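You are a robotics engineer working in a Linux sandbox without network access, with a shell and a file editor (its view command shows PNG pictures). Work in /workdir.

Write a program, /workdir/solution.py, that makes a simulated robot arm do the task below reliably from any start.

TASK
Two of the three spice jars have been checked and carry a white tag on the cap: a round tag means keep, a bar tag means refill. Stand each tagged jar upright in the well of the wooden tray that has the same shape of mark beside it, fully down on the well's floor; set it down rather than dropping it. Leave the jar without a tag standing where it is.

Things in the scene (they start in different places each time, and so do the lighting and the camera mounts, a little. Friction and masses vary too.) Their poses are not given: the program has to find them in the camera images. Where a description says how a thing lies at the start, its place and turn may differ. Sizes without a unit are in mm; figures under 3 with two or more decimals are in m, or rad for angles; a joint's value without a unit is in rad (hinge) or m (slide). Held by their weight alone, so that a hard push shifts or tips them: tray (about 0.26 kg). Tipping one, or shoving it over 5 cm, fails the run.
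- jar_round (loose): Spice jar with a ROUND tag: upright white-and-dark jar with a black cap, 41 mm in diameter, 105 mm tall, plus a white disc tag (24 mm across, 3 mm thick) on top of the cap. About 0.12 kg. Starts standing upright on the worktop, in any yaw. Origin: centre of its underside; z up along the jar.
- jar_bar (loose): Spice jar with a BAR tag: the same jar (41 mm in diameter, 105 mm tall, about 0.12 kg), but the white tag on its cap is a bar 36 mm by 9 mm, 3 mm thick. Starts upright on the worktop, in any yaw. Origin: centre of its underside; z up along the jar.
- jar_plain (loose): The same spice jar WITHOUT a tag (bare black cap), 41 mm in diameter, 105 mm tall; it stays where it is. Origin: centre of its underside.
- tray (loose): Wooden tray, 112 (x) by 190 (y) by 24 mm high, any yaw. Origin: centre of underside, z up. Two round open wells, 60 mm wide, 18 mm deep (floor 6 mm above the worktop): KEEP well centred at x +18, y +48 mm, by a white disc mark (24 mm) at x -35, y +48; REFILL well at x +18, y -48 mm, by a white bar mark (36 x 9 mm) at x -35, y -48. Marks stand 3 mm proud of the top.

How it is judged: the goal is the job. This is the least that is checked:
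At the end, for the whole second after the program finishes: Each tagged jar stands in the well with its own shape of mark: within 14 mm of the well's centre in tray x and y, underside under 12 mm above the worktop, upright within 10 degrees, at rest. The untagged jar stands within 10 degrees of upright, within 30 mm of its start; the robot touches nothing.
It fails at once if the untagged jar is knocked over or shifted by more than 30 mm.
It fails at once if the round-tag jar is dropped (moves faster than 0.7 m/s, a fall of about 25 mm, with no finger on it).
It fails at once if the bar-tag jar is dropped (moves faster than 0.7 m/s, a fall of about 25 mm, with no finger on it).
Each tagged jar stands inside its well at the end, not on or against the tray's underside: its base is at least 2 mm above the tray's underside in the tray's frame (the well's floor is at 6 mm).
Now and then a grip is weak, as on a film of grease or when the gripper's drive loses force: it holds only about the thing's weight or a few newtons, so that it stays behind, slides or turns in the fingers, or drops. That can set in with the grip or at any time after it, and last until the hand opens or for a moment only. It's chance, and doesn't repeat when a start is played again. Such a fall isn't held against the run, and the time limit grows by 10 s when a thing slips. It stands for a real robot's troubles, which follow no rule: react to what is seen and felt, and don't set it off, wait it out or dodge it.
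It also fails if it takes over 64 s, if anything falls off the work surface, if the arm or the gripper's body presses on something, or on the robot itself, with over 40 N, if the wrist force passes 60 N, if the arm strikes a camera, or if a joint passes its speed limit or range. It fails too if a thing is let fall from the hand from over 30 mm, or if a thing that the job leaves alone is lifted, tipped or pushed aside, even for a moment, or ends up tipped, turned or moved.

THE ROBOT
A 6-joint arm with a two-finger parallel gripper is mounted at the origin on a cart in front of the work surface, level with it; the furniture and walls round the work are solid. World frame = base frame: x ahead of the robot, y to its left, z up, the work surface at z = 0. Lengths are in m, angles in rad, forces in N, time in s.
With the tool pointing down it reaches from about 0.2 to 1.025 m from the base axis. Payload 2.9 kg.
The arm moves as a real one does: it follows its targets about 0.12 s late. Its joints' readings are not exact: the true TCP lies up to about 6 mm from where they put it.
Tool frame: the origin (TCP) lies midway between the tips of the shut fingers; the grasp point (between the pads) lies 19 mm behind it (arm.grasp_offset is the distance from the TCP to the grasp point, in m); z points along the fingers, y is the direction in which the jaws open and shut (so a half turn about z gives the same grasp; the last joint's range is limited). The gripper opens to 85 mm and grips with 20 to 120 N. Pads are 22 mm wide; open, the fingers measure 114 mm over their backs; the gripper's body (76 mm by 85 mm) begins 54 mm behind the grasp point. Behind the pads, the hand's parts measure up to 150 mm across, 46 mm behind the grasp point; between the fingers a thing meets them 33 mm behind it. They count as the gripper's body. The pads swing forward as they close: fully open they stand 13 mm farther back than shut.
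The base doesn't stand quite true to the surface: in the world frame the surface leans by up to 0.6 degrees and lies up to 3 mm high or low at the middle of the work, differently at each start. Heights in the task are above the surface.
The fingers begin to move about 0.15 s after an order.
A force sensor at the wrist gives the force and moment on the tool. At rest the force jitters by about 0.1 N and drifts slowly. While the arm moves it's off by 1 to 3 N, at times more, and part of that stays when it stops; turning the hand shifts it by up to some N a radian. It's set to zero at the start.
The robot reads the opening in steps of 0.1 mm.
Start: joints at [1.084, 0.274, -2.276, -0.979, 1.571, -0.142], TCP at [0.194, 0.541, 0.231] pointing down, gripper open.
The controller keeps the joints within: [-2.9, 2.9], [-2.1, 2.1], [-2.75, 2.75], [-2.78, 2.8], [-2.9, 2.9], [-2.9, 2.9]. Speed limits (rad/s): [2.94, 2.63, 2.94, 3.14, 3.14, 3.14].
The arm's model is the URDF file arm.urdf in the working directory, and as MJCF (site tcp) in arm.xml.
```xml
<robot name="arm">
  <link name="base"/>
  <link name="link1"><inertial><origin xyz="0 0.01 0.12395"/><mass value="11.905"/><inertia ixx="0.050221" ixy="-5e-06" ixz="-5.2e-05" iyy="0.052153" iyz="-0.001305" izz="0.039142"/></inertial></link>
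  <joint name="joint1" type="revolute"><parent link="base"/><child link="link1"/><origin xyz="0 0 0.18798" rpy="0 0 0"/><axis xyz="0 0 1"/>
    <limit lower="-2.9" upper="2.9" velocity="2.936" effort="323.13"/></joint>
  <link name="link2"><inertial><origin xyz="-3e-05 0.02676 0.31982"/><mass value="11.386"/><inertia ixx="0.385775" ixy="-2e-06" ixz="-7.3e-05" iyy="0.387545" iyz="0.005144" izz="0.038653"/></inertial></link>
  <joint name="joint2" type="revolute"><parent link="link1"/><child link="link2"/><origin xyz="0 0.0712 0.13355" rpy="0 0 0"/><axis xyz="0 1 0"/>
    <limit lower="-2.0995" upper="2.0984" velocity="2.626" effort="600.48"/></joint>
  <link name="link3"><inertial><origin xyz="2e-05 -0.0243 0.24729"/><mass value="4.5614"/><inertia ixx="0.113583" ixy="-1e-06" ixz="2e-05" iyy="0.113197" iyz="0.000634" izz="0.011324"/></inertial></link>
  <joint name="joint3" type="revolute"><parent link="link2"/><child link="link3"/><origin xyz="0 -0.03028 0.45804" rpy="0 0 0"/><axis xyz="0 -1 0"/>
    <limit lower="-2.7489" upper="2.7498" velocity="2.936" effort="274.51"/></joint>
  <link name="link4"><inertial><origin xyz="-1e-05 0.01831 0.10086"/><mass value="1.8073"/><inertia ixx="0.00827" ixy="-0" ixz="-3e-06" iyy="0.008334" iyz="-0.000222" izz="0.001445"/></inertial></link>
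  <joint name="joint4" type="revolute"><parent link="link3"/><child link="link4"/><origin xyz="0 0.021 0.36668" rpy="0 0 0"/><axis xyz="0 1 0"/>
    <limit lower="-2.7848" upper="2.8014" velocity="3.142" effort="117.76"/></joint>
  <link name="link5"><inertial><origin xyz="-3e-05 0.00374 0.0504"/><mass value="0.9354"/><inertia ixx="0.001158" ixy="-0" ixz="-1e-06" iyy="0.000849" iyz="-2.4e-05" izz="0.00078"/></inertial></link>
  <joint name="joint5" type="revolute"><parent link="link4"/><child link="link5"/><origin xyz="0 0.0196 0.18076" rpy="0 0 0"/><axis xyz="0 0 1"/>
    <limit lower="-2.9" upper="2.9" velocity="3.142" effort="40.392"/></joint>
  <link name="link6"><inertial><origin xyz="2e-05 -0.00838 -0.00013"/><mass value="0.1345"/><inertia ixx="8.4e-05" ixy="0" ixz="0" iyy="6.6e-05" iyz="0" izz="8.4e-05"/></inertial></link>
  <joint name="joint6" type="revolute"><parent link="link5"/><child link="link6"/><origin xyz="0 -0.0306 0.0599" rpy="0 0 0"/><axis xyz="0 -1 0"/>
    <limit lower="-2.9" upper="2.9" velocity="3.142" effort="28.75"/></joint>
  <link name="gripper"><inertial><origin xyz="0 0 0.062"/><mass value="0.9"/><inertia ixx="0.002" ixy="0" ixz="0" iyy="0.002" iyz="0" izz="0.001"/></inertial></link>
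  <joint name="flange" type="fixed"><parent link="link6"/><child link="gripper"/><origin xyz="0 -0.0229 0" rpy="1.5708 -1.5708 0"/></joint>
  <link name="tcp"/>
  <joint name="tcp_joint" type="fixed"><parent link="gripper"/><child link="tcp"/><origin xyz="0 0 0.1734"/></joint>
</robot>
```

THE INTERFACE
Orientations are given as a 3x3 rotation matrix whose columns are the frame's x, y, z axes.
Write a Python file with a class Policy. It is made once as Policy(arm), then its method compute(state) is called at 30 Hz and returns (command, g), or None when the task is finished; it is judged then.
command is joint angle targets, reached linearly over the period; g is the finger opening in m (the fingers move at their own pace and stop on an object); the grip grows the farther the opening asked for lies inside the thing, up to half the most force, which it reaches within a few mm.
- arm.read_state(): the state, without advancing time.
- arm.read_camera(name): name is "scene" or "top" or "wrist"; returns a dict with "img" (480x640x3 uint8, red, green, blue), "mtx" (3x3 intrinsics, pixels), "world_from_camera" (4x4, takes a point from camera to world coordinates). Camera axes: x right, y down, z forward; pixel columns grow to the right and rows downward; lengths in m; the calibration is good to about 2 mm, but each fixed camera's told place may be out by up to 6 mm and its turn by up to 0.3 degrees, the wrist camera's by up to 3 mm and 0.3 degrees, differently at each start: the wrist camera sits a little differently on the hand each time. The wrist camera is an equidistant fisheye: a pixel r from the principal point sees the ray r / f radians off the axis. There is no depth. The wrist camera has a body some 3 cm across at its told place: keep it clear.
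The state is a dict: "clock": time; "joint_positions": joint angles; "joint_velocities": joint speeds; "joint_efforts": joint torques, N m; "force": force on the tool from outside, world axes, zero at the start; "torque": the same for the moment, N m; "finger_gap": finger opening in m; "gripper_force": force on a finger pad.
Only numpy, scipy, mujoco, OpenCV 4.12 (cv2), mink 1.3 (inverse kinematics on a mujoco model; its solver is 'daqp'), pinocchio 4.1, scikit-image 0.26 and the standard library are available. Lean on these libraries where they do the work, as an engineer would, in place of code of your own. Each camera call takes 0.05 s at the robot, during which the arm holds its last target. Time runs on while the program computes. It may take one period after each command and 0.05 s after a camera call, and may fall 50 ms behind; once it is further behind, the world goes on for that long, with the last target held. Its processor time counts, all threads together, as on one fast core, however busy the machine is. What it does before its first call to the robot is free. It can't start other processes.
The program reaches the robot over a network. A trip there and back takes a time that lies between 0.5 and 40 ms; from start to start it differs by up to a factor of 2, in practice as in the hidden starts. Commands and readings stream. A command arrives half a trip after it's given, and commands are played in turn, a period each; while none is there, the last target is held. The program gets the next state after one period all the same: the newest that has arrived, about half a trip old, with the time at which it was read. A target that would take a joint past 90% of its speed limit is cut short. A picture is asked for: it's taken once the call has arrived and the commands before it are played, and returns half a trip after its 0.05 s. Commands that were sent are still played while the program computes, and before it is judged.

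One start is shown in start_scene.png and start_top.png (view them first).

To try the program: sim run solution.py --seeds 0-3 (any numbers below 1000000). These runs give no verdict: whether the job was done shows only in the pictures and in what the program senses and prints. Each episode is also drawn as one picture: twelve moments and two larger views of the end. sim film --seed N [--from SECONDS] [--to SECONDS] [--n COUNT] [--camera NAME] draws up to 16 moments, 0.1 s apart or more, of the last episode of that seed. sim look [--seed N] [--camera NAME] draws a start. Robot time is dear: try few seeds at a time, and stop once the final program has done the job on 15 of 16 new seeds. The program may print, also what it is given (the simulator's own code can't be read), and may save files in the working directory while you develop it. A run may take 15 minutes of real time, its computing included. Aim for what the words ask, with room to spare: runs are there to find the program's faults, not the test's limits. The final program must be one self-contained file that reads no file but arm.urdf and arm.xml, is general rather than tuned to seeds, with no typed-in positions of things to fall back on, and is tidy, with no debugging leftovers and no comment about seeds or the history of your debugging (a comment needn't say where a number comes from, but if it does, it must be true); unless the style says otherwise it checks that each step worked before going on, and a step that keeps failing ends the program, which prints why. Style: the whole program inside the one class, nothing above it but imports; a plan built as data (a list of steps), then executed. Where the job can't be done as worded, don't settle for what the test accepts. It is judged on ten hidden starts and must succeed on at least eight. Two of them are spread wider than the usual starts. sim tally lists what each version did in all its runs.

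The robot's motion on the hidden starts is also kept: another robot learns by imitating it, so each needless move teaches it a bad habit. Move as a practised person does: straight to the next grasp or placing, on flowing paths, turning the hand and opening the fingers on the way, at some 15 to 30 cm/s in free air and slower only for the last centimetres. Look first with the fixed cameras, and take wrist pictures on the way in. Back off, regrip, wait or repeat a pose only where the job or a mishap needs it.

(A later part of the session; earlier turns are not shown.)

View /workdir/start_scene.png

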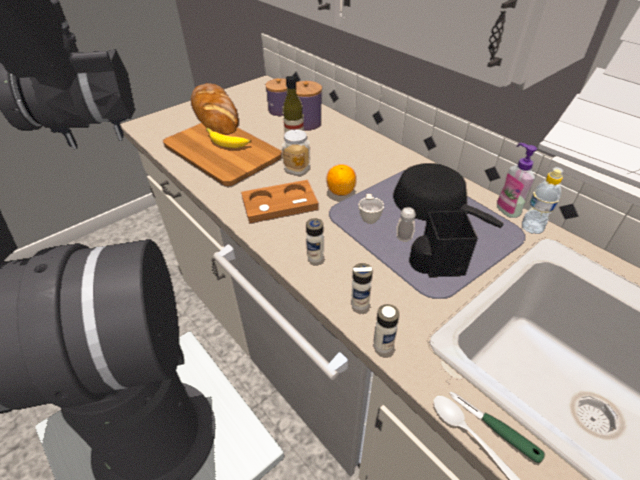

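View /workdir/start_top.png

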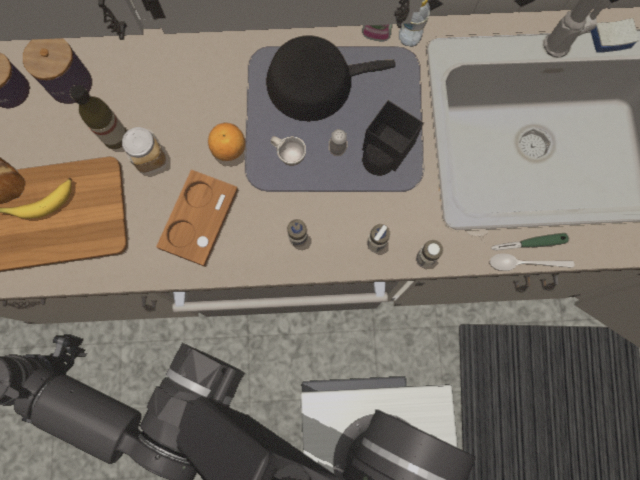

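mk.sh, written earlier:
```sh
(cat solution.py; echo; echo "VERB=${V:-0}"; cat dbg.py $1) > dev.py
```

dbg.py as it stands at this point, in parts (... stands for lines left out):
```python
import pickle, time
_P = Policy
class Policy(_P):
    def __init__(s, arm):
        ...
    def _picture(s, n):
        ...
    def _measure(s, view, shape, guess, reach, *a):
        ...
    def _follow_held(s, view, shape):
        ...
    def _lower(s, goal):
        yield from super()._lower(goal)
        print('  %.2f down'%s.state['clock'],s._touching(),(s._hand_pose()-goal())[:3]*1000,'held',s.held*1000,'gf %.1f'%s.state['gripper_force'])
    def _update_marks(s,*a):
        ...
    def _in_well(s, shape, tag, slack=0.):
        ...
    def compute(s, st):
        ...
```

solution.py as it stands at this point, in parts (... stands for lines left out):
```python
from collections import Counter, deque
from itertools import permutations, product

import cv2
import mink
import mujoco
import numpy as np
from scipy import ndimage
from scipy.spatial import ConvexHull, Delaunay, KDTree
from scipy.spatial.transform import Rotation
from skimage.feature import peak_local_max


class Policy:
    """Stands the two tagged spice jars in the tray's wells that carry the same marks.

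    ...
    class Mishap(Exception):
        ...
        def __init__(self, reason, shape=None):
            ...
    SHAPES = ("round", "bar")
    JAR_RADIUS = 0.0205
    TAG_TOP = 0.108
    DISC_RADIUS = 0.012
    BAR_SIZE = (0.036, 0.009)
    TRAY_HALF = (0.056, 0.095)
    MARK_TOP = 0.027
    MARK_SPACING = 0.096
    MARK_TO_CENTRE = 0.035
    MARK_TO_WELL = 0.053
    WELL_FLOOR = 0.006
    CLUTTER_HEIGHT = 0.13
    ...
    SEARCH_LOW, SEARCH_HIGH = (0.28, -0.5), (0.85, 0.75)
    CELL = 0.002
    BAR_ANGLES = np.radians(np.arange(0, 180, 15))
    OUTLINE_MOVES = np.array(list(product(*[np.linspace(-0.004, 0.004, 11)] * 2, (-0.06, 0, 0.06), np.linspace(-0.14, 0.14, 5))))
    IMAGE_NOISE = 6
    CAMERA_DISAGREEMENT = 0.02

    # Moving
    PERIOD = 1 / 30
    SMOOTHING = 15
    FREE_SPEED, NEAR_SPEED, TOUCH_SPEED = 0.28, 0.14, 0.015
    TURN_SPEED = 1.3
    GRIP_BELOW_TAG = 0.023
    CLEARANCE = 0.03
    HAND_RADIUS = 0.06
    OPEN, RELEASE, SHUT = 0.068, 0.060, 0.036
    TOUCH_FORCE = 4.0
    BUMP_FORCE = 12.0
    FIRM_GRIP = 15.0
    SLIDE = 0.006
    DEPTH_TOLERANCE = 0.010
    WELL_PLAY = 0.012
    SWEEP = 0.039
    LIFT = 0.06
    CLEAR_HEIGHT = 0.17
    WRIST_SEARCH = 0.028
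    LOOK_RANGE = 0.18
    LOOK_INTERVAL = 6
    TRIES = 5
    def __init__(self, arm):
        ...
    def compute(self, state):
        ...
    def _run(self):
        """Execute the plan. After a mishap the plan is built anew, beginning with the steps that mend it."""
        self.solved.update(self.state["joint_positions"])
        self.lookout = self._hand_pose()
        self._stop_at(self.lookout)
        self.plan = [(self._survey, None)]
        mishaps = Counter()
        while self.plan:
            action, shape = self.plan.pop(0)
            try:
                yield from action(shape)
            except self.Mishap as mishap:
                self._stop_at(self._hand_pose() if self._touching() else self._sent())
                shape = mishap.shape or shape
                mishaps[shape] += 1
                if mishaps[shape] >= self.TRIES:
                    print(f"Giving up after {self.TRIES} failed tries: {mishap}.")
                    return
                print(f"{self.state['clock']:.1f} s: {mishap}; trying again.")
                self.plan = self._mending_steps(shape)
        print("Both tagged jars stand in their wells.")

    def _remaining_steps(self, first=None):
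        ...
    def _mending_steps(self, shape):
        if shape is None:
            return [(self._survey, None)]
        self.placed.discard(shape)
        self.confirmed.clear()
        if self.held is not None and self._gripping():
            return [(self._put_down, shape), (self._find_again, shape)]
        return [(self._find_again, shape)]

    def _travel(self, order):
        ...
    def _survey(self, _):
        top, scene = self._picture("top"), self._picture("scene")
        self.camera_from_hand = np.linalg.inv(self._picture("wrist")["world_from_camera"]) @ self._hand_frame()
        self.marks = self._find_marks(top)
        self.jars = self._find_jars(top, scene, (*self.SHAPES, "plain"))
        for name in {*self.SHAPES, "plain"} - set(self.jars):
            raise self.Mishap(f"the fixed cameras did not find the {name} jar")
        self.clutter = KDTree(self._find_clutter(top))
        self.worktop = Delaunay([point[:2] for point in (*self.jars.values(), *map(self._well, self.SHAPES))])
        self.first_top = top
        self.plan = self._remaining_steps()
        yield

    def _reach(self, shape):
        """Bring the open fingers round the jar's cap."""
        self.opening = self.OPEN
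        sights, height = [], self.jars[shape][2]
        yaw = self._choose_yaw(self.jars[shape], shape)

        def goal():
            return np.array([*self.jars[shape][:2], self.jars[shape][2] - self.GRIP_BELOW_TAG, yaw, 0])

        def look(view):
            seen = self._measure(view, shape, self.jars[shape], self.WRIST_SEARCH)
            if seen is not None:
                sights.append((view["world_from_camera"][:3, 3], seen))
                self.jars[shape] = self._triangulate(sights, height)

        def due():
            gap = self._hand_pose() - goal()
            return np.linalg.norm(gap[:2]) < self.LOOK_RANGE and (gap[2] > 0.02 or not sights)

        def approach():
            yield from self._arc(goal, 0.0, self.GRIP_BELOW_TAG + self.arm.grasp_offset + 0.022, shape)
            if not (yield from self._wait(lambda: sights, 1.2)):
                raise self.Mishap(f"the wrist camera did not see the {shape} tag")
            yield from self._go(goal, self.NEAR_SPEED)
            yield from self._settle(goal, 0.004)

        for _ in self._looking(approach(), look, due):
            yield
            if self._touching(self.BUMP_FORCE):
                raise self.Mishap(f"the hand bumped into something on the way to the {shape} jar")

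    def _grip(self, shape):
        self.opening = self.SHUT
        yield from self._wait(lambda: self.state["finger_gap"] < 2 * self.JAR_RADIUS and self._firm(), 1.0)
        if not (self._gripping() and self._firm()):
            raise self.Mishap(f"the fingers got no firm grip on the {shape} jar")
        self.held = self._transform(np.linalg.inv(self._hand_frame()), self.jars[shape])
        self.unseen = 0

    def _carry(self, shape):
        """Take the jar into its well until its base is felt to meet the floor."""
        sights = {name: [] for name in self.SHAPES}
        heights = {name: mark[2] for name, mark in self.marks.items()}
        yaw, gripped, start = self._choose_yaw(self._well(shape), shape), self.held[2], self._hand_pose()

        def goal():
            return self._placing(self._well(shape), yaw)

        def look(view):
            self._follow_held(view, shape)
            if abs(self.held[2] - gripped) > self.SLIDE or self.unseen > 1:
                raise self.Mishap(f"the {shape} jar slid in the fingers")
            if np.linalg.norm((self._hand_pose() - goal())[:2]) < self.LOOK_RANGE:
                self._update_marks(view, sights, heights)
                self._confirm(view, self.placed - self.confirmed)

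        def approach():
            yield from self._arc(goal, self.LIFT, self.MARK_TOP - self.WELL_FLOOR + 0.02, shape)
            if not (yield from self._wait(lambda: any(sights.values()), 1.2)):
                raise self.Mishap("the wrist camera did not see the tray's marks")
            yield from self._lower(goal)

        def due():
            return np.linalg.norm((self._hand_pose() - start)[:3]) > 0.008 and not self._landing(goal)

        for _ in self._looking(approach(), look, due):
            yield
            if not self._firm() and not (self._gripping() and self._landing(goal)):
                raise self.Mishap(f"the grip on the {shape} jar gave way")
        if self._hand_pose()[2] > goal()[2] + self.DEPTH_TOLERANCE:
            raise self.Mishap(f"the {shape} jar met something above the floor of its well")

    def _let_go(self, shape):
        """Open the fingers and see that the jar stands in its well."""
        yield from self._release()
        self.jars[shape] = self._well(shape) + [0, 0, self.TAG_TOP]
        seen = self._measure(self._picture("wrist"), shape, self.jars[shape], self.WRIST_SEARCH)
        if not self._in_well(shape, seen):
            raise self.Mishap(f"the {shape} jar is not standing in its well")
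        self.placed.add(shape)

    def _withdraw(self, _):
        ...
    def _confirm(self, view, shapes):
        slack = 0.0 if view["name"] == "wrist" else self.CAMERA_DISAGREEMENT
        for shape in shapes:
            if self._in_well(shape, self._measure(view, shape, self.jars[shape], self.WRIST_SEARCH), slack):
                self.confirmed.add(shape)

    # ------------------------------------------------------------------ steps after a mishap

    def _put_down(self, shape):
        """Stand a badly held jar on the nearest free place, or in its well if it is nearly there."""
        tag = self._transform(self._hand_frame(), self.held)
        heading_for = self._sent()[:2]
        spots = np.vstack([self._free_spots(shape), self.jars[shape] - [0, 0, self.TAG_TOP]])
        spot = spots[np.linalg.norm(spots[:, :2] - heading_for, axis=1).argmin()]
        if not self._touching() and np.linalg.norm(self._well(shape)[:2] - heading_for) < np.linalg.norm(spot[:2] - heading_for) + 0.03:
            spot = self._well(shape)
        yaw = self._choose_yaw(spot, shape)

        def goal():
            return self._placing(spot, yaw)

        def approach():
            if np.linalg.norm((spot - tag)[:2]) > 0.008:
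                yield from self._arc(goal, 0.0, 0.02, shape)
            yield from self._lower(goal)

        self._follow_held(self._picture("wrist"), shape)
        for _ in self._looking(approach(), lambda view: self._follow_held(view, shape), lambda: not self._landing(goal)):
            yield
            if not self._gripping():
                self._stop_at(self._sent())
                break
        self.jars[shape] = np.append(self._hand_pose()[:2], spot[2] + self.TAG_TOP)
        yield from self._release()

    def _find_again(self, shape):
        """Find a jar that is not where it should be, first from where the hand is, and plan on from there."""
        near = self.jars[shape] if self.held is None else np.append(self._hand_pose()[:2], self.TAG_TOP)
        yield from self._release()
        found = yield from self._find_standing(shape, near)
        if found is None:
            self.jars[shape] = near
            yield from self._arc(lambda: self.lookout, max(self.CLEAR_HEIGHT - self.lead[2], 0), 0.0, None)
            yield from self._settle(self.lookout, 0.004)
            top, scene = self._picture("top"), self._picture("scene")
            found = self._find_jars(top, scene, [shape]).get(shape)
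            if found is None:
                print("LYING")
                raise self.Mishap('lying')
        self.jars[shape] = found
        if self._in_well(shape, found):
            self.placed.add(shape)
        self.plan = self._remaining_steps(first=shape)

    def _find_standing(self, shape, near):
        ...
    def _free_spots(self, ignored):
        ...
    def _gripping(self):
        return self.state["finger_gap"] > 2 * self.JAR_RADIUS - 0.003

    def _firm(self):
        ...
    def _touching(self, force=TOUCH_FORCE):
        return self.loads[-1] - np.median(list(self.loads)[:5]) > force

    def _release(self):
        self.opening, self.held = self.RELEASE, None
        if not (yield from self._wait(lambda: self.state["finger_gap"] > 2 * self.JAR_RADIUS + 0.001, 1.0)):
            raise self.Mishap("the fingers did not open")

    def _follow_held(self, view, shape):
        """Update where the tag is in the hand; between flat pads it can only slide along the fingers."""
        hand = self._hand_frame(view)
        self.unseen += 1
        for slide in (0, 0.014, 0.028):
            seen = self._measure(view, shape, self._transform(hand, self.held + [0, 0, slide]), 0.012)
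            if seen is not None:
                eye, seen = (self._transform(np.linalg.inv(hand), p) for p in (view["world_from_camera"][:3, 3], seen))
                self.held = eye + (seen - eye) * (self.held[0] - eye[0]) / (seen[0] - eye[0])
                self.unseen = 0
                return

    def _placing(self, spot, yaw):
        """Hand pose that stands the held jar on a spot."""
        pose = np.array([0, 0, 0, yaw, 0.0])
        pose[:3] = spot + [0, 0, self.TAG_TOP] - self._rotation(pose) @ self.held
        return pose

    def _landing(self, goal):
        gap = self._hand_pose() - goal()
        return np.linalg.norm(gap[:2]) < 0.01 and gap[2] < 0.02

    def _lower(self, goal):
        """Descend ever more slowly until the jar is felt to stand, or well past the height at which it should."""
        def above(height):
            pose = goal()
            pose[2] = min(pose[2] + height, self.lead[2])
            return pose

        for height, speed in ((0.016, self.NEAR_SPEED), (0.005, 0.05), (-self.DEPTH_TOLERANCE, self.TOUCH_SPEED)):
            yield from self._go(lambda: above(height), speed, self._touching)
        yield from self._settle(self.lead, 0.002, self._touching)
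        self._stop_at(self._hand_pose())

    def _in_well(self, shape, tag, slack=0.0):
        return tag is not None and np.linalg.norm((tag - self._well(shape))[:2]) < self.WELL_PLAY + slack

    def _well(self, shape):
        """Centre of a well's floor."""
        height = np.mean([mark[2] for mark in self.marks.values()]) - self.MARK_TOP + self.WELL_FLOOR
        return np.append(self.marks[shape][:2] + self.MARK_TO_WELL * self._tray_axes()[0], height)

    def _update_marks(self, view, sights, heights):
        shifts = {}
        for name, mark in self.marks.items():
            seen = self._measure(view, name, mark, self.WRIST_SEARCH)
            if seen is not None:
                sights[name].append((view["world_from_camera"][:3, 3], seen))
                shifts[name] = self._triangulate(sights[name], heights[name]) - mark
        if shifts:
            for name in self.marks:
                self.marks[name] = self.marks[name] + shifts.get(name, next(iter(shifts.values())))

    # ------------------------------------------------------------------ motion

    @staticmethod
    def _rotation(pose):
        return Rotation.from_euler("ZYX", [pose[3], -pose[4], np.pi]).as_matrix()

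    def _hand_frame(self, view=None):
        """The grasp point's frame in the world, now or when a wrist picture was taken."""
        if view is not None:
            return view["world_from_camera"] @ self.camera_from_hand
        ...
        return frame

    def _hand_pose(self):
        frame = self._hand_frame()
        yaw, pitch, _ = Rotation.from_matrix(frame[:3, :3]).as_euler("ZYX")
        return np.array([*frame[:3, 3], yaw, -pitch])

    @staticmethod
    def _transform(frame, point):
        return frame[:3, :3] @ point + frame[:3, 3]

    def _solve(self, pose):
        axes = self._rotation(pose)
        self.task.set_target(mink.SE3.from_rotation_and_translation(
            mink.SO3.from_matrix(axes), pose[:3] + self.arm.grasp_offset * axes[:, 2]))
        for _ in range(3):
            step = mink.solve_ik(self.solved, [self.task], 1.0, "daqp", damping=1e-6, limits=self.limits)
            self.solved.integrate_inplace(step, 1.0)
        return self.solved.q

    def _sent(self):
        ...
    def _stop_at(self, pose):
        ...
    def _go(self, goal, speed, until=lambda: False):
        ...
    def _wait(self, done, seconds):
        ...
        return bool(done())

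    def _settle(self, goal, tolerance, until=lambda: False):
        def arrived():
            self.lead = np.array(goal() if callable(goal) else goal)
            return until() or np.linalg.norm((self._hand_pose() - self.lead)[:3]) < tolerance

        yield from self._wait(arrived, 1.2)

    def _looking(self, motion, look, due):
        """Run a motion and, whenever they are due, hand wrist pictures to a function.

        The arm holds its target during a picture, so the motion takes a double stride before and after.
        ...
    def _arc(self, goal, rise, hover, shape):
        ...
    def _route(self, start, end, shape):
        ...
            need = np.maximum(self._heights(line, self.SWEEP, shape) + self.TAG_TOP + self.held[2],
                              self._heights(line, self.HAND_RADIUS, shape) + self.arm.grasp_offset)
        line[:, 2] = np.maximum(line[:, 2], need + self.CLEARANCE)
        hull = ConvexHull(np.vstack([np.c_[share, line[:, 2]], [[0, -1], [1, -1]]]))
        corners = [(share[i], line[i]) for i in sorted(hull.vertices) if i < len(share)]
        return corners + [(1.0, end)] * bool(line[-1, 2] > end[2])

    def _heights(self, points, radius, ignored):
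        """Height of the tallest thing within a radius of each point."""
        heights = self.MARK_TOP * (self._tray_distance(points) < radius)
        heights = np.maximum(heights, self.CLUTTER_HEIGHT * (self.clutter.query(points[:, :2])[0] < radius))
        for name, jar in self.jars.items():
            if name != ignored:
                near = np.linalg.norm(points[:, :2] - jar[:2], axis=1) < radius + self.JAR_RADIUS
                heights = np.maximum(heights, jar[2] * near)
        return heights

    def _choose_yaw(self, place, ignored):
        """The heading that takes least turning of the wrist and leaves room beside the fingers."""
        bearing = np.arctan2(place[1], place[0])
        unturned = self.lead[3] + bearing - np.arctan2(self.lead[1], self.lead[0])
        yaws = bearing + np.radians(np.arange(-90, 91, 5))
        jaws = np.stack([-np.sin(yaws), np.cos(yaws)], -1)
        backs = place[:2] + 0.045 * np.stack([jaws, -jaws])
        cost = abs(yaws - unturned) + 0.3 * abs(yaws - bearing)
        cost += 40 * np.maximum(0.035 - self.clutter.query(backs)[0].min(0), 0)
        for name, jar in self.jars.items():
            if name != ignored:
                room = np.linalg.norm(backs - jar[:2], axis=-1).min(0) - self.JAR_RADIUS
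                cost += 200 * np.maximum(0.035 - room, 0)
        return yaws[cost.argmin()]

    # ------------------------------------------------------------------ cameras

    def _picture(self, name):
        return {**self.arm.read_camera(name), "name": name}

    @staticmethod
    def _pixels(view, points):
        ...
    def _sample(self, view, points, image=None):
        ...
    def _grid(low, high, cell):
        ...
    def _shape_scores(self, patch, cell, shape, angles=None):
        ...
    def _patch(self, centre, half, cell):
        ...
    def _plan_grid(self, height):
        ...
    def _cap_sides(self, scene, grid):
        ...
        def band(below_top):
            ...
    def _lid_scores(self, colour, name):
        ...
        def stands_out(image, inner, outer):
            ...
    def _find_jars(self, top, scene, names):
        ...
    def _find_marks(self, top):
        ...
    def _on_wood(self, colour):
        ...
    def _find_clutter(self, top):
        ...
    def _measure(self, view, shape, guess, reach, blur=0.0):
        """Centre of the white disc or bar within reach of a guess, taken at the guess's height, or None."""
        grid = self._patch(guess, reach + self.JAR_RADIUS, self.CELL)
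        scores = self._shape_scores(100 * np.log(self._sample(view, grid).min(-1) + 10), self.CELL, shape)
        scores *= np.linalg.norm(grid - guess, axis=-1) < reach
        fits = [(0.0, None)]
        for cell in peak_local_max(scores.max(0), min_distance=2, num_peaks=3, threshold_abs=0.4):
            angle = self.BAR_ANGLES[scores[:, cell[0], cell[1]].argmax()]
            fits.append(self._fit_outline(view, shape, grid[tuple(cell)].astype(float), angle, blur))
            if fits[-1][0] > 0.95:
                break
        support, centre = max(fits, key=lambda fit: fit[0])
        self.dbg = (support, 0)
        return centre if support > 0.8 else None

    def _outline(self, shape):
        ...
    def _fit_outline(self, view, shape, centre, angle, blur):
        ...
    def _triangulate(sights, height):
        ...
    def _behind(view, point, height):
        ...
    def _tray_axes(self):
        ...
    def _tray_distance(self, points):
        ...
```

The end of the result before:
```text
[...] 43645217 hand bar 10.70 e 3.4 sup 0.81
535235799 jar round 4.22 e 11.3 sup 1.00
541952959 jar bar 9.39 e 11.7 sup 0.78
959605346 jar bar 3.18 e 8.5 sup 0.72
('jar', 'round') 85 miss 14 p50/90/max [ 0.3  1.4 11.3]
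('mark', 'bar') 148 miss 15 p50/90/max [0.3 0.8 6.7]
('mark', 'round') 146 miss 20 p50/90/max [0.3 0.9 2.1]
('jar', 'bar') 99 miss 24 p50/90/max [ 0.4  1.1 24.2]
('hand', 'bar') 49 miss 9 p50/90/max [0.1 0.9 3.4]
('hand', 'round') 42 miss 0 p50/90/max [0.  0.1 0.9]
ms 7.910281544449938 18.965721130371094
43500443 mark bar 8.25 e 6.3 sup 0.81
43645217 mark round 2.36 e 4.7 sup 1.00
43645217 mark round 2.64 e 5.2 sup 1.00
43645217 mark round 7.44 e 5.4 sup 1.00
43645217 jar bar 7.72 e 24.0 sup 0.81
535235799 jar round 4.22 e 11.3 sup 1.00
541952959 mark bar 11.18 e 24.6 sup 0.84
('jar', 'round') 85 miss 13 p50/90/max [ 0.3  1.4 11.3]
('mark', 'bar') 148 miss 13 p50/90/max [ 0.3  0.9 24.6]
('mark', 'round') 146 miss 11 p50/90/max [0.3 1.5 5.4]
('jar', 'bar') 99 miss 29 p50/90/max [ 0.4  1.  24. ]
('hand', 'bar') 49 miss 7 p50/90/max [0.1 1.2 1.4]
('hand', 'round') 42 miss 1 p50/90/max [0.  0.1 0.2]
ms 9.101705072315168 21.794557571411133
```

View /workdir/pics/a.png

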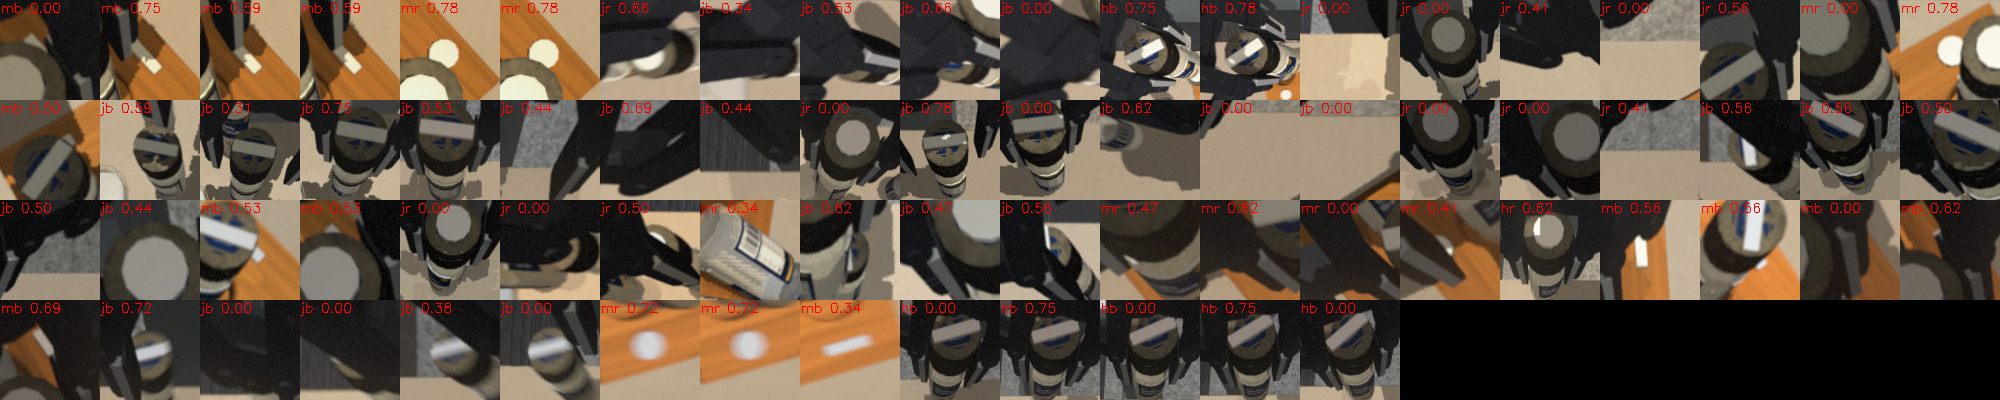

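```bash
cd /workdir; python - <<'E'
exec(open('solution.py').read())
class A: grasp_offset=.0187
p=Policy(A());p.solved.update(np.array([1.084, 0.274, -2.276, -0.979, 1.571, -0.142]))
for tilt in (0,-.1,-.2,-.3):
  for r in (.45,.44,.43,.42,.41,.40,.39,.38,.37):
    o=[]
    for z in (.085,.12,.15,.22):
        for _ in range(10):q=p._solve(np.array([r,0,z,0,tilt]))
        o.append(q[2])
    print(tilt,r,np.round(o,3),np.round(q,2))
E
cat > gtest.py <<'E'
_Q = Policy
class Policy(_Q):
    def _grip(s, shape):
        yield from super()._grip(shape)
        for g in (.039,.0395,.040,.0403,.0406,.036):
            s.opening=g
            yield from s._wait(lambda:False,.4)
            print(g,s.state['finger_gap'],s.state['gripper_force'])
        s.plan=[]
E
sh mk.sh gtest.py; sim run dev.py --seeds 0-1 | grep -v drawn
```

```text
0 0.45 [-2.693 -2.698 -2.689 -2.625] [-0.18  0.17 -2.63 -1.22  1.57 -0.18]
0 0.44 [-2.721 -2.727 -2.718 -2.65 ] [-0.19  0.15 -2.65 -1.23  1.57 -0.19]
0 0.43 [-2.749 -2.749 -2.746 -2.674] [-0.19  0.14 -2.67 -1.24  1.57 -0.19]
0 0.42 [-2.749 -2.749 -2.749 -2.699] [-0.2   0.12 -2.7  -1.25  1.57 -0.2 ]
0 0.41 [-2.749 -2.749 -2.749 -2.723] [-0.2   0.11 -2.72 -1.26  1.57 -0.2 ]
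0 0.4 [-2.749 -2.749 -2.749 -2.747] [-0.21  0.09 -2.75 -1.26  1.57 -0.21]
0 0.39 [-2.749 -2.749 -2.749 -2.749] [-0.21  0.05 -2.75 -1.23  1.57 -0.21]
0 0.38 [-2.749 -2.749 -2.749 -2.749] [-0.21  0.02 -2.75 -1.18  1.57 -0.21]
0 0.37 [-2.749 -2.749 -2.749 -2.749] [-0.21 -0.02 -2.75 -1.14  1.57 -0.21]
-0.1 0.45 [-2.637 -2.631 -2.615 -2.542] [-0.17  0.12 -2.54 -0.99  1.55 -0.17]
-0.1 0.44 [-2.665 -2.659 -2.643 -2.566] [-0.18  0.1  -2.57 -1.    1.55 -0.18]
-0.1 0.43 [-2.693 -2.687 -2.67  -2.589] [-0.18  0.08 -2.59 -1.    1.55 -0.18]
-0.1 0.42 [-2.722 -2.716 -2.697 -2.613] [-0.19  0.06 -2.61 -1.01  1.55 -0.19]
-0.1 0.41 [-2.749 -2.744 -2.724 -2.636] [-0.19  0.04 -2.64 -1.01  1.55 -0.19]
-0.1 0.4 [-2.749 -2.749 -2.749 -2.659] [-0.19  0.02 -2.66 -1.01  1.55 -0.19]
-0.1 0.39 [-2.749 -2.749 -2.749 -2.681] [-0.2   0.   -2.68 -1.01  1.55 -0.2 ]
-0.1 0.38 [-2.749 -2.749 -2.749 -2.704] [-0.2  -0.02 -2.7  -1.01  1.55 -0.2 ]
-0.1 0.37 [-2.749 -2.749 -2.749 -2.725] [-0.21 -0.04 -2.73 -1.01  1.55 -0.21]
-0.2 0.45 [-2.569 -2.556 -2.536 -2.456] [-0.17  0.1  -2.46 -0.79  1.54 -0.16]
-0.2 0.44 [-2.596 -2.584 -2.562 -2.48 ] [-0.17  0.08 -2.48 -0.79  1.54 -0.17]
-0.2 0.43 [-2.624 -2.611 -2.588 -2.503] [-0.17  0.06 -2.5  -0.8   1.54 -0.17]
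-0.2 0.42 [-2.652 -2.638 -2.615 -2.526] [-0.18  0.04 -2.53 -0.8   1.54 -0.17]
-0.2 0.41 [-2.68  -2.666 -2.641 -2.549] [-0.18  0.02 -2.55 -0.8   1.53 -0.18]
-0.2 0.4 [-2.709 -2.693 -2.667 -2.572] [-0.19 -0.   -2.57 -0.8   1.53 -0.18]
-0.2 0.39 [-2.738 -2.721 -2.694 -2.594] [-0.19 -0.02 -2.59 -0.8   1.53 -0.19]
-0.2 0.38 [-2.749 -2.749 -2.72  -2.615] [-0.19 -0.05 -2.62 -0.8   1.53 -0.19]
-0.2 0.37 [-2.749 -2.749 -2.746 -2.637] [-0.2  -0.07 -2.64 -0.8   1.53 -0.2 ]
-0.3 0.45 [-2.493 -2.476 -2.452 -2.369] [-0.16  0.1  -2.37 -0.61  1.52 -0.15]
-0.3 0.44 [-2.52  -2.503 -2.478 -2.393] [-0.16  0.08 -2.39 -0.61  1.52 -0.16]
-0.3 0.43 [-2.548 -2.529 -2.504 -2.416] [-0.17  0.06 -2.42 -0.61  1.52 -0.16]
-0.3 0.42 [-2.575 -2.556 -2.53  -2.439] [-0.17  0.04 -2.44 -0.62  1.52 -0.16]
-0.3 0.41 [-2.603 -2.583 -2.556 -2.462] [-0.17  0.02 -2.46 -0.62  1.52 -0.17]
-0.3 0.4 [-2.631 -2.61  -2.581 -2.485] [-0.18  0.   -2.48 -0.62  1.52 -0.17]
-0.3 0.39 [-2.658 -2.637 -2.607 -2.507] [-0.18 -0.02 -2.51 -0.62  1.52 -0.17]
-0.3 0.38 [-2.687 -2.663 -2.632 -2.529] [-0.19 -0.04 -2.53 -0.62  1.52 -0.18]
-0.3 0.37 [-2.715 -2.69  -2.658 -2.55 ] [-0.19 -0.07 -2.55 -0.62  1.51 -0.18]
seed 0: ran (7.26 s, 0.27 s of it while the program computed)
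  peaks (forces smoothed over 0.04 s; joint_speed as a share of its limit): {'wrist_N': 25.5, 'joint_speed': 0.27}
  printed:
    log 277289476
    0.039 0.039405 60.75866371393204
    0.0395 0.039627 45.28482958674431
      4.53 WEAK 29.3 [453.1 122.2  88.6 265.9   5. ]
    0.04 0.040071 23.384685292840004
    0.0403 0.040404 14.54033526708372
    0.0406 0.040626 5.032864138484001
    0.036 0.039516 57.236223220825195
    Both tagged jars stand in their wells.
seed 1: ran (7.63 s, 0.31 s of it while the program computed)
  peaks (forces smoothed over 0.04 s; joint_speed as a share of its limit): {'wrist_N': 26.28, 'joint_speed': 0.29}
  printed:
    log 277399489
    0.039 0.039405 62.60693997144699
    0.0395 0.039627 45.81161320209503
      4.90 WEAK 29.3 [450.1  16.4  85.7 -35.3   4.7]
    0.04 0.040071 24.79096418246627
    0.0403 0.040404 14.139892905950546
    0.0406 0.040626 4.826209768652916
    0.036 0.039516 57.14079603552818
    Both tagged jars stand in their wells.
2 run
```

```bash
cd /workdir; python - <<'E'
s=open('solution.py').read()
def rep(a,b,n=1):
    global s
    assert s.count(a)>=1,a
    s=s.replace(a,b)
def between(a,b,new):
    global s
    i=s.index(a);j=s.index(b,i);s=s[:i]+new+s[j:]
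rep("self._stop_at(self._hand_pose() if self._touching() else self._sent())","self._halt()")
rep("        self.first_top = top\n","")
between("    def _reach","    def _let_go",'''    def _reach(self, shape):
        """Bring the open fingers round the jar's cap."""
        self.opening = self.OPEN
        sights, expected = [], {shape: self.jars[shape]}
        astride = np.linalg.norm((self.lead[:3] - self.jars[shape])[:2]) < 0.008
        yaw, self.lean = self.lead[3:] if astride else self._choose_turn(self.jars[shape], shape, self.LEANS)

        def goal():
            return np.array([*self.jars[shape][:2], self.jars[shape][2] - self.GRIP_BELOW_TAG, yaw, self.lean])

        def look(view):
            self.jars.update(self._locate(view, expected, sights))

        def due():
            gap = self._hand_pose() - goal()
            return np.linalg.norm(gap[:2]) < self.LOOK_RANGE and (gap[2] > 0.02 or not sights)

        def approach():
            if not astride:
                yield from self._arc(goal, 0.0, self.GRIP_BELOW_TAG + self.arm.grasp_offset + 0.022, shape)
                if not (yield from self._wait(lambda: sights, 1.2)):
                    raise self.Mishap(f"the wrist camera did not see the {shape} tag")
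            yield from self._go(goal, self.NEAR_SPEED)
            if not (yield from self._settle(goal, 0.004)):
                raise self.Mishap(f"the hand did not get to the {shape} jar")

        for _ in self._looking(approach(), look, due):
            yield
            if self._touching(self.BUMP_FORCE):
                raise self.Mishap(f"the hand bumped into something on the way to the {shape} jar")

    def _grip(self, shape):
        self.opening = self.GRIP
        if not (yield from self._wait(lambda: self.state["finger_gap"] < 2 * self.JAR_RADIUS and self._firm(), 1.0)):
            raise self.Mishap(f"the fingers got no firm grip on the {shape} jar")
        self.held = self._transform(np.linalg.inv(self._holding_frame()), self.jars[shape]) * [1, 0, 1]
        self.unseen = 0

    def _carry(self, shape):
        """Take the jar into its well until its base is felt to meet the floor."""
        sights, expected = [], dict(self.marks)
        yaw, _ = self._choose_turn(self._well(shape), shape, [self.lean])
        gripped, start = self.held[2], self._hand_pose()

        def goal():
            return self._placing(self._well(shape), yaw)

        def look(view):
            self._follow_held(view, shape)
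            if abs(self.held[2] - gripped) > self.SLIDE or self.unseen > 3:
                raise self.Mishap(f"the {shape} jar slid in the fingers")
            if np.linalg.norm((self._hand_pose() - goal())[:2]) < self.LOOK_RANGE:
                self.marks = self._locate(view, expected, sights)
                self._confirm(view, self.placed - self.confirmed)

        def due():
            return np.linalg.norm((self._hand_pose() - start)[:3]) > 0.008 and not self._landing(goal)

        def approach():
            yield from self._arc(goal, self.LIFT, self.MARK_TOP - self.WELL_FLOOR + 0.02, shape)
            if not (yield from self._wait(lambda: sights, 1.2)):
                raise self.Mishap("the wrist camera did not see the tray's marks")
            yield from self._lower(goal)

        for _ in self._looking(approach(), look, due):
            yield
            if not self._firm() and not self._landing(goal):
                raise self.Mishap(f"the grip on the {shape} jar gave way")
        if self._hand_pose()[2] > goal()[2] + self.DEPTH_TOLERANCE:
            raise self.Mishap(f"the {shape} jar met something above the floor of its well")

''')
rep('''        seen = self._measure(self._picture("wrist"), shape, self.jars[shape], self.WRIST_SEARCH)
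        if not self._in_well(shape, seen):
            raise''','''        seen = self._measure(self._picture("wrist"), shape, self.jars[shape], self.WRIST_SEARCH)
        if seen is not None and not self._in_well(shape, seen):
            raise''')
rep('"""Open the fingers and see that the jar stands in its well."""','"""Open the fingers. A tag that cannot be made out now is looked for again before the job ends."""')
rep("self._measure(view, shape, self.jars[shape], self.WRIST_SEARCH), slack)","self._measure(view, shape, self.jars[shape], self.WRIST_SEARCH, self._blur()), slack)")
between("    def _put_down","    def _find_again",'''    def _put_down(self, shape):
        """Stand a badly held jar on the nearest free place, or in its well if it is nearly there."""
        self.opening = self.TIGHT
        here, blocked = self._sent()[:2], self._touching()
        spots = np.vstack([self._free_spots(shape), self.jars[shape] - [0, 0, self.TAG_TOP]])
        spots[:, 2] = spots[-1, 2] if self._tray_distance(spots[-1]) > 0 else 0.0
        distances = np.linalg.norm(spots[:, :2] - here, axis=1)
        spot = spots[-1] if distances[-1] < 0.012 else spots[distances.argmin()]
        if not blocked and np.linalg.norm(self._well(shape)[:2] - here) < distances.min() + 0.03:
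            spot = self._well(shape)
        beside = np.linalg.norm(spot[:2] - here) > 0.012
        yaw = self._choose_turn(spot, shape, [self.lean])[0] if beside else self.lead[3]

        def goal():
            return self._placing(spot, yaw)

        def look(view):
            self._follow_held(view, shape)

        def approach():
            if beside:
                yield from self._arc(goal, 0.0, 0.02, shape)
            yield from self._lower(goal)

        look(self._picture("wrist"))
        for _ in self._looking(approach(), look, lambda: not self._landing(goal)):
            yield
            if not self._gripping():
                self._halt()
                break
        self.jars[shape] = np.append(self._hand_pose()[:2], spot[2] + self.TAG_TOP)
        yield from self._release()

''')
rep('''        return self.state["finger_gap"] > 2 * self.JAR_RADIUS - 0.003''','''        return self.state["gripper_force"] > 1 or self.state["finger_gap"] > self.opening + 0.002''')
rep("if self.held is not None and self._gripping():","if self.held is not None:")
between("    def _follow_held","    def _landing",'''    def _holding_frame(self, view=None):
        """The hand's frame with the lean taken out, so that z runs down the held jar."""
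        frame = self._hand_frame(view)
        frame[:3, :3] = frame[:3, :3] @ Rotation.from_euler("y", -self.lean).as_matrix()
        return frame

    def _follow_held(self, view, shape):
        """Update where the tag is in the hand, taking any change to be a slide along the jar."""
        hand = self._holding_frame(view)
        self.unseen += 1
        for slide in (0, 0.012, 0.024):
            seen = self._measure(view, shape, self._transform(hand, self.held + [0, 0, slide]), 0.012)
            if seen is not None:
                eye, seen = (self._transform(np.linalg.inv(hand), p) for p in (view["world_from_camera"][:3, 3], seen))
                tag = eye + (seen - eye) * (self.held[0] - eye[0]) / (seen[0] - eye[0])
                self.held = tag if abs(tag[2] - self.held[2]) > self.SLIDE / 2 else self.held + [0, tag[1] - self.held[1], 0]
                self.unseen = 0
                return

    def _placing(self, spot, yaw):
        """Hand pose that stands the held jar on a spot."""
        return np.array([*spot + [0, 0, self.TAG_TOP] - self._rotation(yaw, 0) @ self.held, yaw, self.lean])

''')
between("    def _lower","    def _in_well",'''    def _lower(self, goal):
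        """Descend ever more slowly until the jar is felt to stand, or well past the height at which it should.

        A slack grip passes on no touch; then the height alone ends the descent.
        """
        def above(height):
            pose = goal()
            pose[2] = min(pose[2] + height, self.lead[2])
            return pose

        def landed():
            return self._touching() or (not self._firm() and self._hand_pose()[2] < goal()[2] + 0.002)

        for height, speed in self.DESCENT:
            yield from self._go(lambda: above(height), speed, landed)
        yield from self._settle(self.lead, 0.002, landed)
        self._stop_at(self._hand_pose())

''')
between("    def _update_marks","    # ------------------------------------------------------------------ motion","")
rep('''    def _rotation(pose):
        return Rotation.from_euler("ZYX", [pose[3], -pose[4], np.pi])''','''    def _rotation(yaw, tilt):
        return Rotation.from_euler("ZYX", [yaw, -tilt, np.pi])''')
rep("axes = self._rotation(pose)","axes = self._rotation(*pose[3:])")
rep("    def _go(",'''    def _halt(self):
        """Stop at once, without going back over the ground that the arm is about to cover."""
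        sent, hand = self._sent(), self._hand_pose()
        self._stop_at(hand if self._touching() or np.linalg.norm((sent - hand)[:2]) < 0.006 else sent)

    def _go(''')
rep("        yield from self._wait(arrived, 1.2)","        return (yield from self._wait(arrived, 1.2))")
between("    def _arc","    def _heights",'''    def _arc(self, goal, rise, hover, ignored):
        """Rise, cross over whatever is in the way and arrive above the goal, which may shift meanwhile."""
        planned = goal()
        way = self._route(self.lead + [0, 0, rise, 0, 0], planned + [0, 0, hover, 0, 0], ignored)
        way = np.vstack([self.lead, way, planned + [0, 0, hover, 0, 0]])
        shares = np.r_[0, np.linspace(0, 1, len(way) - 2), 1]
        legs = np.diff(way, axis=0)
        times = np.cumsum(np.r_[0, np.maximum(np.linalg.norm(legs[:, :3], axis=1) / self.FREE_SPEED,
                                              np.linalg.norm(legs[:, 3:], axis=1) / self.TURN_SPEED) + 1e-6])
        moments = np.linspace(0, times[-1], int(times[-1] / self.PERIOD) + 2)[1:]
        for *pose, share in make_interp_spline(times, np.c_[way, shares], k=1)(moments):
            self.lead = pose + share * (goal() - planned)
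            yield

    def _route(self, start, end, ignored):
        """Poses along the lowest convex arch from start to end, bent round the zone too near the base."""
        share = np.linspace(0, 1, 60)
        way = np.linspace(start, end, len(share))
        radii = np.linalg.norm(way[:, :2], axis=1)
        short = self._inner_radius(way, *way[:, 3:].T) - radii
        short -= np.interp(share, (0, 1), np.maximum(short[[0, -1]], 0))
        way[:, :2] *= 1 + np.maximum(short / radii, 0)[:, None]
        need = self._heights(way, self.HAND_RADIUS, ignored) + self.arm.grasp_offset
        if self.held is not None:
            need = np.maximum(need, self._heights(way, self.SWEEP, ignored) + self.TAG_TOP + self.held[2])
        need = np.maximum(way[:, 2], need + self.CLEARANCE)
        arch = np.sort(ConvexHull(np.vstack([np.c_[share, need], [[0, -1], [1, -1]]])).vertices)[:-2]
        way[:, 2] = np.interp(share, share[arch], need[arch])
        return way

    def _inner_radius(self, place, yaw, tilt):
        """How near the base the elbow lets the hand come; leaning the hand outwards lets it come nearer."""
        return self.INNER_RADIUS + self.RADIUS_PER_LEAN * tilt * np.cos(yaw - np.arctan2(place[..., 1], place[..., 0]))

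''')
between("    def _choose_yaw","    # ------------------------------------------------------------------ cameras",'''    def _choose_turn(self, place, ignored, leans):
        """Yaw and lean that are within reach, leave room beside the fingers and take least turning of the wrist."""
        bearing = np.arctan2(place[1], place[0])
        unturned = self.lead[3] + bearing - np.arctan2(self.lead[1], self.lead[0])
        yaws, leans = np.array(list(product(bearing + np.radians(np.arange(-90, 91, 5)), leans))).T
        jaws = np.stack([-np.sin(yaws), np.cos(yaws)], -1)
        backs = place[:2] + 0.045 * np.stack([jaws, -jaws])
        cost = abs(yaws - unturned) + 0.3 * abs(yaws - bearing) + 2 * abs(leans)
        cost += 300 * np.maximum(self._inner_radius(place, yaws, leans) - np.linalg.norm(place[:2]), 0)
        cost += 20 * np.maximum(0.03 - self.clutter.query(backs)[0].min(0), 0)
        for name, jar in self.jars.items():
            if name != ignored:
                room = np.linalg.norm(backs - jar[:2], axis=-1).min(0) - self.JAR_RADIUS
                cost += 100 * np.maximum(0.033 - room, 0)
        return yaws[cost.argmin()], leans[cost.argmin()]

''')
between("    @staticmethod\n    def _triangulate","    @staticmethod\n    def _behind",'''    def _blur(self):
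        """How far the hand travels during an exposure."""
        jacobian = self.measured.get_frame_jacobian("tcp", "site")[:3]
        return self.EXPOSURE * np.linalg.norm(jacobian @ self.state["joint_velocities"])

    def _hidden(self, view, point):
        """Whether the fingers or the held jar lie on the line of sight to a point."""
        line = np.linspace(view["world_from_camera"][:3, 3], point, 80)
        x, y, z = self._transform(np.linalg.inv(self._hand_frame(view)), line).T
        half_gap = self.state["finger_gap"] / 2
        inner, outer = half_gap - 0.003, half_gap + 0.018 + 0.6 * np.maximum(-z, 0)
        hidden = (abs(x) < 0.018) & (abs(y) > inner) & (abs(y) < outer) & (z < self.arm.grasp_offset)
        if self.held is not None:
            x, y, z = (self._transform(np.linalg.inv(self._holding_frame(view)), line) - self.held).T
            hidden |= (np.hypot(x, y) < self.JAR_RADIUS + 0.004) & (z > 0) & (z < self.TAG_TOP)
        return hidden.any()

    def _locate(self, view, expected, sights):
        """Add a wrist picture's lines of sight to the tags of one rigid thing, and give the tags' best places."""
        for shape, point in expected.items():
            seen = self._measure(view, shape, point, self.WRIST_SEARCH, self._blur())
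            if seen is not None and not self._hidden(view, seen):
                sights.append((shape, view["world_from_camera"][:3, 3], seen))
        if not sights:
            return dict(expected)
        centre = np.mean(list(expected.values()), axis=0)
        motions = {shape: np.c_[np.eye(3), np.cross([0, 0, 1], point - centre)] for shape, point in expected.items()}
        rows, misses = [], []
        for shape, eye, seen in sights:
            ray = seen - eye
            across = (np.eye(3) - np.outer(ray, ray) / (ray @ ray)) / (self.SIGHT_ERROR * np.linalg.norm(ray))
            rows.append(across @ motions[shape])
            misses.append(across @ (eye - expected[shape]))
        rows, misses, prior = np.array(rows), np.array(misses), 1 / np.square(self.EXPECTED_ERROR)
        fits = []
        for weights in np.eye(len(sights)):  # each sight in turn is trusted first, so a false one is outvoted
            for _ in range(5):
                move = np.linalg.solve(np.einsum("s,sij,sik->jk", weights, rows, rows) + np.diag(prior),
                                       np.einsum("s,sij,si->j", weights, rows, misses))
                errors = np.square(rows @ move - misses).sum(1) / 4
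                weights = 1 / (1 + errors) ** 2
            fits.append((4 * np.sum(errors / (1 + errors)) + 0.3 * prior @ move ** 2, move))
        move = min(fits, key=lambda fit: fit[0])[1]
        return {shape: point + motions[shape] @ move for shape, point in expected.items()}

''')
rep("return frame[:3, :3] @ point + frame[:3, 3]","return point @ frame[:3, :3].T + frame[:3, 3]")
rep('''        for cell in peak_local_max(scores.max(0), min_distance=2, num_peaks=3, threshold_abs=0.4):
''','''        peaks = peak_local_max(scores.max(0), min_distance=2, num_peaks=3, threshold_abs=0.4)
        for cell in (*peaks, np.array(grid.shape[:2]) // 2):
''')
rep("from scipy import ndimage\n","from scipy import ndimage\nfrom scipy.interpolate import make_interp_spline\n")
rep("    OPEN, RELEASE, SHUT = 0.068, 0.060, 0.036\n","""    OPEN, RELEASE, GRIP, TIGHT = 0.068, 0.060, 0.0399, 0.036
    DESCENT = ((0.026, 0.14), (0.006, 0.06), (-0.010, 0.018))
    LEANS = -np.arange(0, 0.31, 0.025)
    INNER_RADIUS, RADIUS_PER_LEAN = 0.445, 0.23
    EXPOSURE = 0.025
    SIGHT_ERROR = 0.004
    EXPECTED_ERROR = (0.008, 0.008, 0.004, 0.02)
""")
rep("FREE_SPEED, NEAR_SPEED, TOUCH_SPEED = 0.28, 0.14, 0.015","FREE_SPEED, NEAR_SPEED = 0.28, 0.14")
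rep("FIRM_GRIP = 15.0","FIRM_GRIP = 14.0")
open('solution.py','w').write(s)
s=open('dbg.py').read()
between("    def _update_marks","    def _in_well","""    def _locate(s,*a):
        r=super()._locate(*a)
        if VERB: print('     located',len(a[2]),{k:v*1000 for k,v in r.items()})
        return r
""")
rep(">45>gf",">18>gf")
rep("'held',s.held*1000","'held',s.held*1000,'lean %.2f'%s.lean")
open('dbg.py','w').write(s)
E
sh mk.sh; sim run dev.py --seeds 11,13,14,15 | grep -v drawn
```

```text
seed 11: ran (14.42 s, 0.4 s of it while the program computed)
  peaks (forces smoothed over 0.04 s; joint_speed as a share of its limit): {'wrist_N': 28.57, 'joint_speed': 0.5}
  printed:
    log 412838515
      6.43 down True [0.2 0.2 1.8] held [ -0.3   2.1 -22. ] lean -0.00 gf 18.0
      6.63 well round [1.  0.4] 0.0
      10.69 well round [ 0.  -0.4] 0.0
      12.16 down True [ 2.2 -0.4  1.4] held [  0.    3.9 -23.1] lean -0.00 gf 18.1
      12.36 well bar [ 2.4 -0.5] 0.0
      13.07 well bar [ 1.5 -1. ] 0.0
    Both tagged jars stand in their wells.
seed 13: ran (15.48 s, 0.33 s of it while the program computed)
  peaks (forces smoothed over 0.04 s; joint_speed as a share of its limit): {'wrist_N': 19.33, 'joint_speed': 0.55}
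  printed:
    log 412928238
      4.33 WEAK 17.2 [443.  -23.3  87.3 -41.   -1. ]
      7.03 down True [0.5 0.1 0.9] held [  0.6   2.5 -21.3] lean -0.00 gf 18.4
      7.23 well round [1.6 0.1] 0.0
      11.93 well round [ 0.9 -0.9] 0.0
      13.21 down True [ 0.2 -0.1  1.5] held [ -0.6   2.7 -22. ] lean -0.00 gf 18.3
      14.13 well bar [ 0.8 -0.1] 0.0
    Both tagged jars stand in their wells.
seed 14: ran (13.38 s, 0.34 s of it while the program computed)
  peaks (forces smoothed over 0.04 s; joint_speed as a share of its limit): {'wrist_N': 33.26, 'joint_speed': 0.53}
  printed:
    log 412878292
      6.80 down True [ 0.8 -0.3  0. ] held [ -1.4   1.8 -20.6] lean -0.12 gf 18.6
      7.00 well round [2.  0.6] 0.0
      9.28 WEAK 17.8 [532.2 207.2  84.8 387.8   1.2]
      9.72 well round [ 1.1 -0.5] 0.0
      11.12 down True [ 0.4  0.3 -0.6] held [ -0.4   0.9 -21.3] lean -0.00 gf 19.2
      11.32 well bar [2.6 0.8] 0.0
      12.03 well bar [2.  0.6] 0.0
    Both tagged jars stand in their wells.
seed 15: ran (16.37 s, 0.37 s of it while the program computed)
  peaks (forces smoothed over 0.04 s; joint_speed as a share of its limit): {'wrist_N': 29.02, 'joint_speed': 0.53}
  printed:
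    log 412838008
      7.36 down True [0.5 0.1 1.2] held [ -0.3  -1.4 -21.3] lean -0.00 gf 18.0
      7.56 well round [1.3 0.3] 0.0
      12.79 well round [-0.   4.5] 0.0
      14.10 down True [0.1 0.1 2.1] held [ -1.4  -3.1 -21.1] lean -0.12 gf 18.0
      14.30 well bar [ 2.5 -2.9] 0.0
      15.02 well bar [-0.1 -3.2] 0.0
    Both tagged jars stand in their wells.
4 run
```

```bash
cd /workdir; sed -i 's/0.0399, 0.036/0.0397, 0.036/' solution.py; sh mk.sh; sim run dev.py --seeds 20-27 | grep -v -E 'drawn|printed'
```

```text
seed 20: ran (14.29 s, 0.26 s of it while the program computed)
  peaks (forces smoothed over 0.04 s; joint_speed as a share of its limit): {'wrist_N': 23.44, 'joint_speed': 0.39}
    log 756803191
      6.29 down True [ 0.3  0.3 -1.9] held [ -0.6   1.2 -21. ] lean -0.00 gf 23.8
      6.49 well round [2.4 2.4] 0.0
      10.80 well round None 0.0
      11.08 well round [ 2.8 -0.3] 0.0
      12.03 down True [ 0.3  0.4 -0. ] held [ -1.4   1.3 -21.2] lean -0.00 gf 23.4
      12.22 well bar [0.9 1.3] 0.0
      12.94 well bar [1.  1.1] 0.0
    Both tagged jars stand in their wells.
seed 21: ran (14.75 s, 0.64 s of it while the program computed)
  peaks (forces smoothed over 0.04 s; joint_speed as a share of its limit): {'wrist_N': 20.26, 'joint_speed': 0.5}
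    log 756801276
      6.09 down True [-0.8  0.1  2.2] held [ -0.3   1.1 -21.4] lean -0.00 gf 22.3
      6.29 well round [-1.  -0.4] 0.0
      11.11 well round [-0.5 -0.3] 0.0
      12.48 down True [ 0.1 -0.1  2.2] held [ -0.2   1.3 -21.5] lean -0.00 gf 22.6
      12.68 well bar [ 0.4 -0.6] 0.0
      13.40 well bar [ 1.  -0.4] 0.0
    Both tagged jars stand in their wells.
seed 22: ran (15.51 s, 0.23 s of it while the program computed)
  peaks (forces smoothed over 0.04 s; joint_speed as a share of its limit): {'wrist_N': 19.03, 'joint_speed': 0.58}
    log 756805625
      7.14 down True [ 0.4  0.2 -2.5] held [ -0.5   1.5 -21.1] lean -0.00 gf 23.7
      7.34 well bar [3.8 2. ] 0.0
      11.92 well bar [ 1.5 -0. ] 0.0
      13.21 down True [ 0.5 -0.3  1.7] held [ -0.1   1.5 -23.3] lean -0.03 gf 23.3
      13.41 well round [1.5 0. ] 0.0
      14.16 well round [ 0.9 -0.6] 0.0
    Both tagged jars stand in their wells.
seed 23: ran (15.31 s, 0.28 s of it while the program computed)
  peaks (forces smoothed over 0.04 s; joint_speed as a share of its limit): {'wrist_N': 30.96, 'joint_speed': 0.34}
    log 756802729
      6.59 down True [-0.3 -0.2 -1.1] held [ -0.1   1.1 -23.5] lean -0.00 gf 24.1
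      6.79 well round [0.5 0.7] 0.0
      11.43 well round [0.9 1.4] 0.0
      13.04 down True [ 0.3  0.2 -2.2] held [ -0.3   1.1 -23.2] lean -0.00 gf 25.0
      13.24 well bar [1.8 2.4] 0.0
      13.96 well bar [2.  2.4] 0.0
    Both tagged jars stand in their wells.
seed 24: ran (14.06 s, 0.68 s of it while the program computed)
  peaks (forces smoothed over 0.04 s; joint_speed as a share of its limit): {'wrist_N': 33.04, 'joint_speed': 0.48}
    log 803707313
      6.01 down True [ 0.3  0.6 -2.2] held [ -0.3  -1.3 -21.2] lean -0.00 gf 25.7
      6.21 well bar [3.4 1.5] 0.0
      10.37 well bar [2.9 1.3] 0.0
      11.79 down True [ 0.3 -0.1 -0.9] held [ -1.4  -1.1 -20.8] lean -0.03 gf 23.9
      11.99 well round [2.  0.7] 0.0
      12.71 well round [1.3 0.5] 0.0
    Both tagged jars stand in their wells.
seed 25: ran (14.87 s, 0.39 s of it while the program computed)
  peaks (forces smoothed over 0.04 s; joint_speed as a share of its limit): {'wrist_N': 28.09, 'joint_speed': 0.46}
    log 806210180
      5.85 down True [-0.1  1.7 -1.6] held [ -0.4  -3.  -21.1] lean -0.00 gf 24.2
      6.05 well bar [4.2 3. ] 0.0
      10.93 well bar [3.  0.4] 0.0
      12.57 down True [ 0.5  0.2 -1.8] held [ -0.6  -0.6 -21.1] lean -0.00 gf 23.5
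      12.77 well round [3.4 1.4] 0.0
      13.52 well round [2.5 1.1] 0.0
    Both tagged jars stand in their wells.
seed 26: ran (14.89 s, 0.51 s of it while the program computed)
  peaks (forces smoothed over 0.04 s; joint_speed as a share of its limit): {'wrist_N': 21.34, 'joint_speed': 0.54}
    log 811052689
      7.93 down True [-0.7  1.  -4. ] held [ -0.4  -1.4 -21.7] lean -0.00 gf 23.0
      8.13 well bar [4.3 3.3] 0.0
      11.24 well bar None 0.0
      11.53 well bar None 0.0
      11.81 well bar [1.2 3.8] 0.0
      12.62 down True [ 0.1 -0.1  0.2] held [ -1.5   0.6 -21.2] lean -0.00 gf 21.3
      12.82 well round [2.  1.8] 0.0
      13.54 well round [1.1 0.3] 0.0
    Both tagged jars stand in their wells.
seed 27: ran (14.18 s, 0.4 s of it while the program computed)
  peaks (forces smoothed over 0.04 s; joint_speed as a share of its limit): {'wrist_N': 25.97, 'joint_speed': 0.46}
    log 816281879
      5.73 down True [0.6 0.2 0.7] held [  0.1   2.8 -21.2] lean -0.00 gf 23.9
      5.93 well bar [1.7 1. ] 0.0
      10.89 well bar [2.2 0.4] 0.0
      11.91 down True [ 0.3 -0.2  3. ] held [ -0.    2.9 -23.6] lean -0.00 gf 24.3
      12.11 well round [ 0.2 -0.9] 0.0
      12.83 well round [ 0.5 -1. ] 0.0
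    Both tagged jars stand in their wells.
8 run
```

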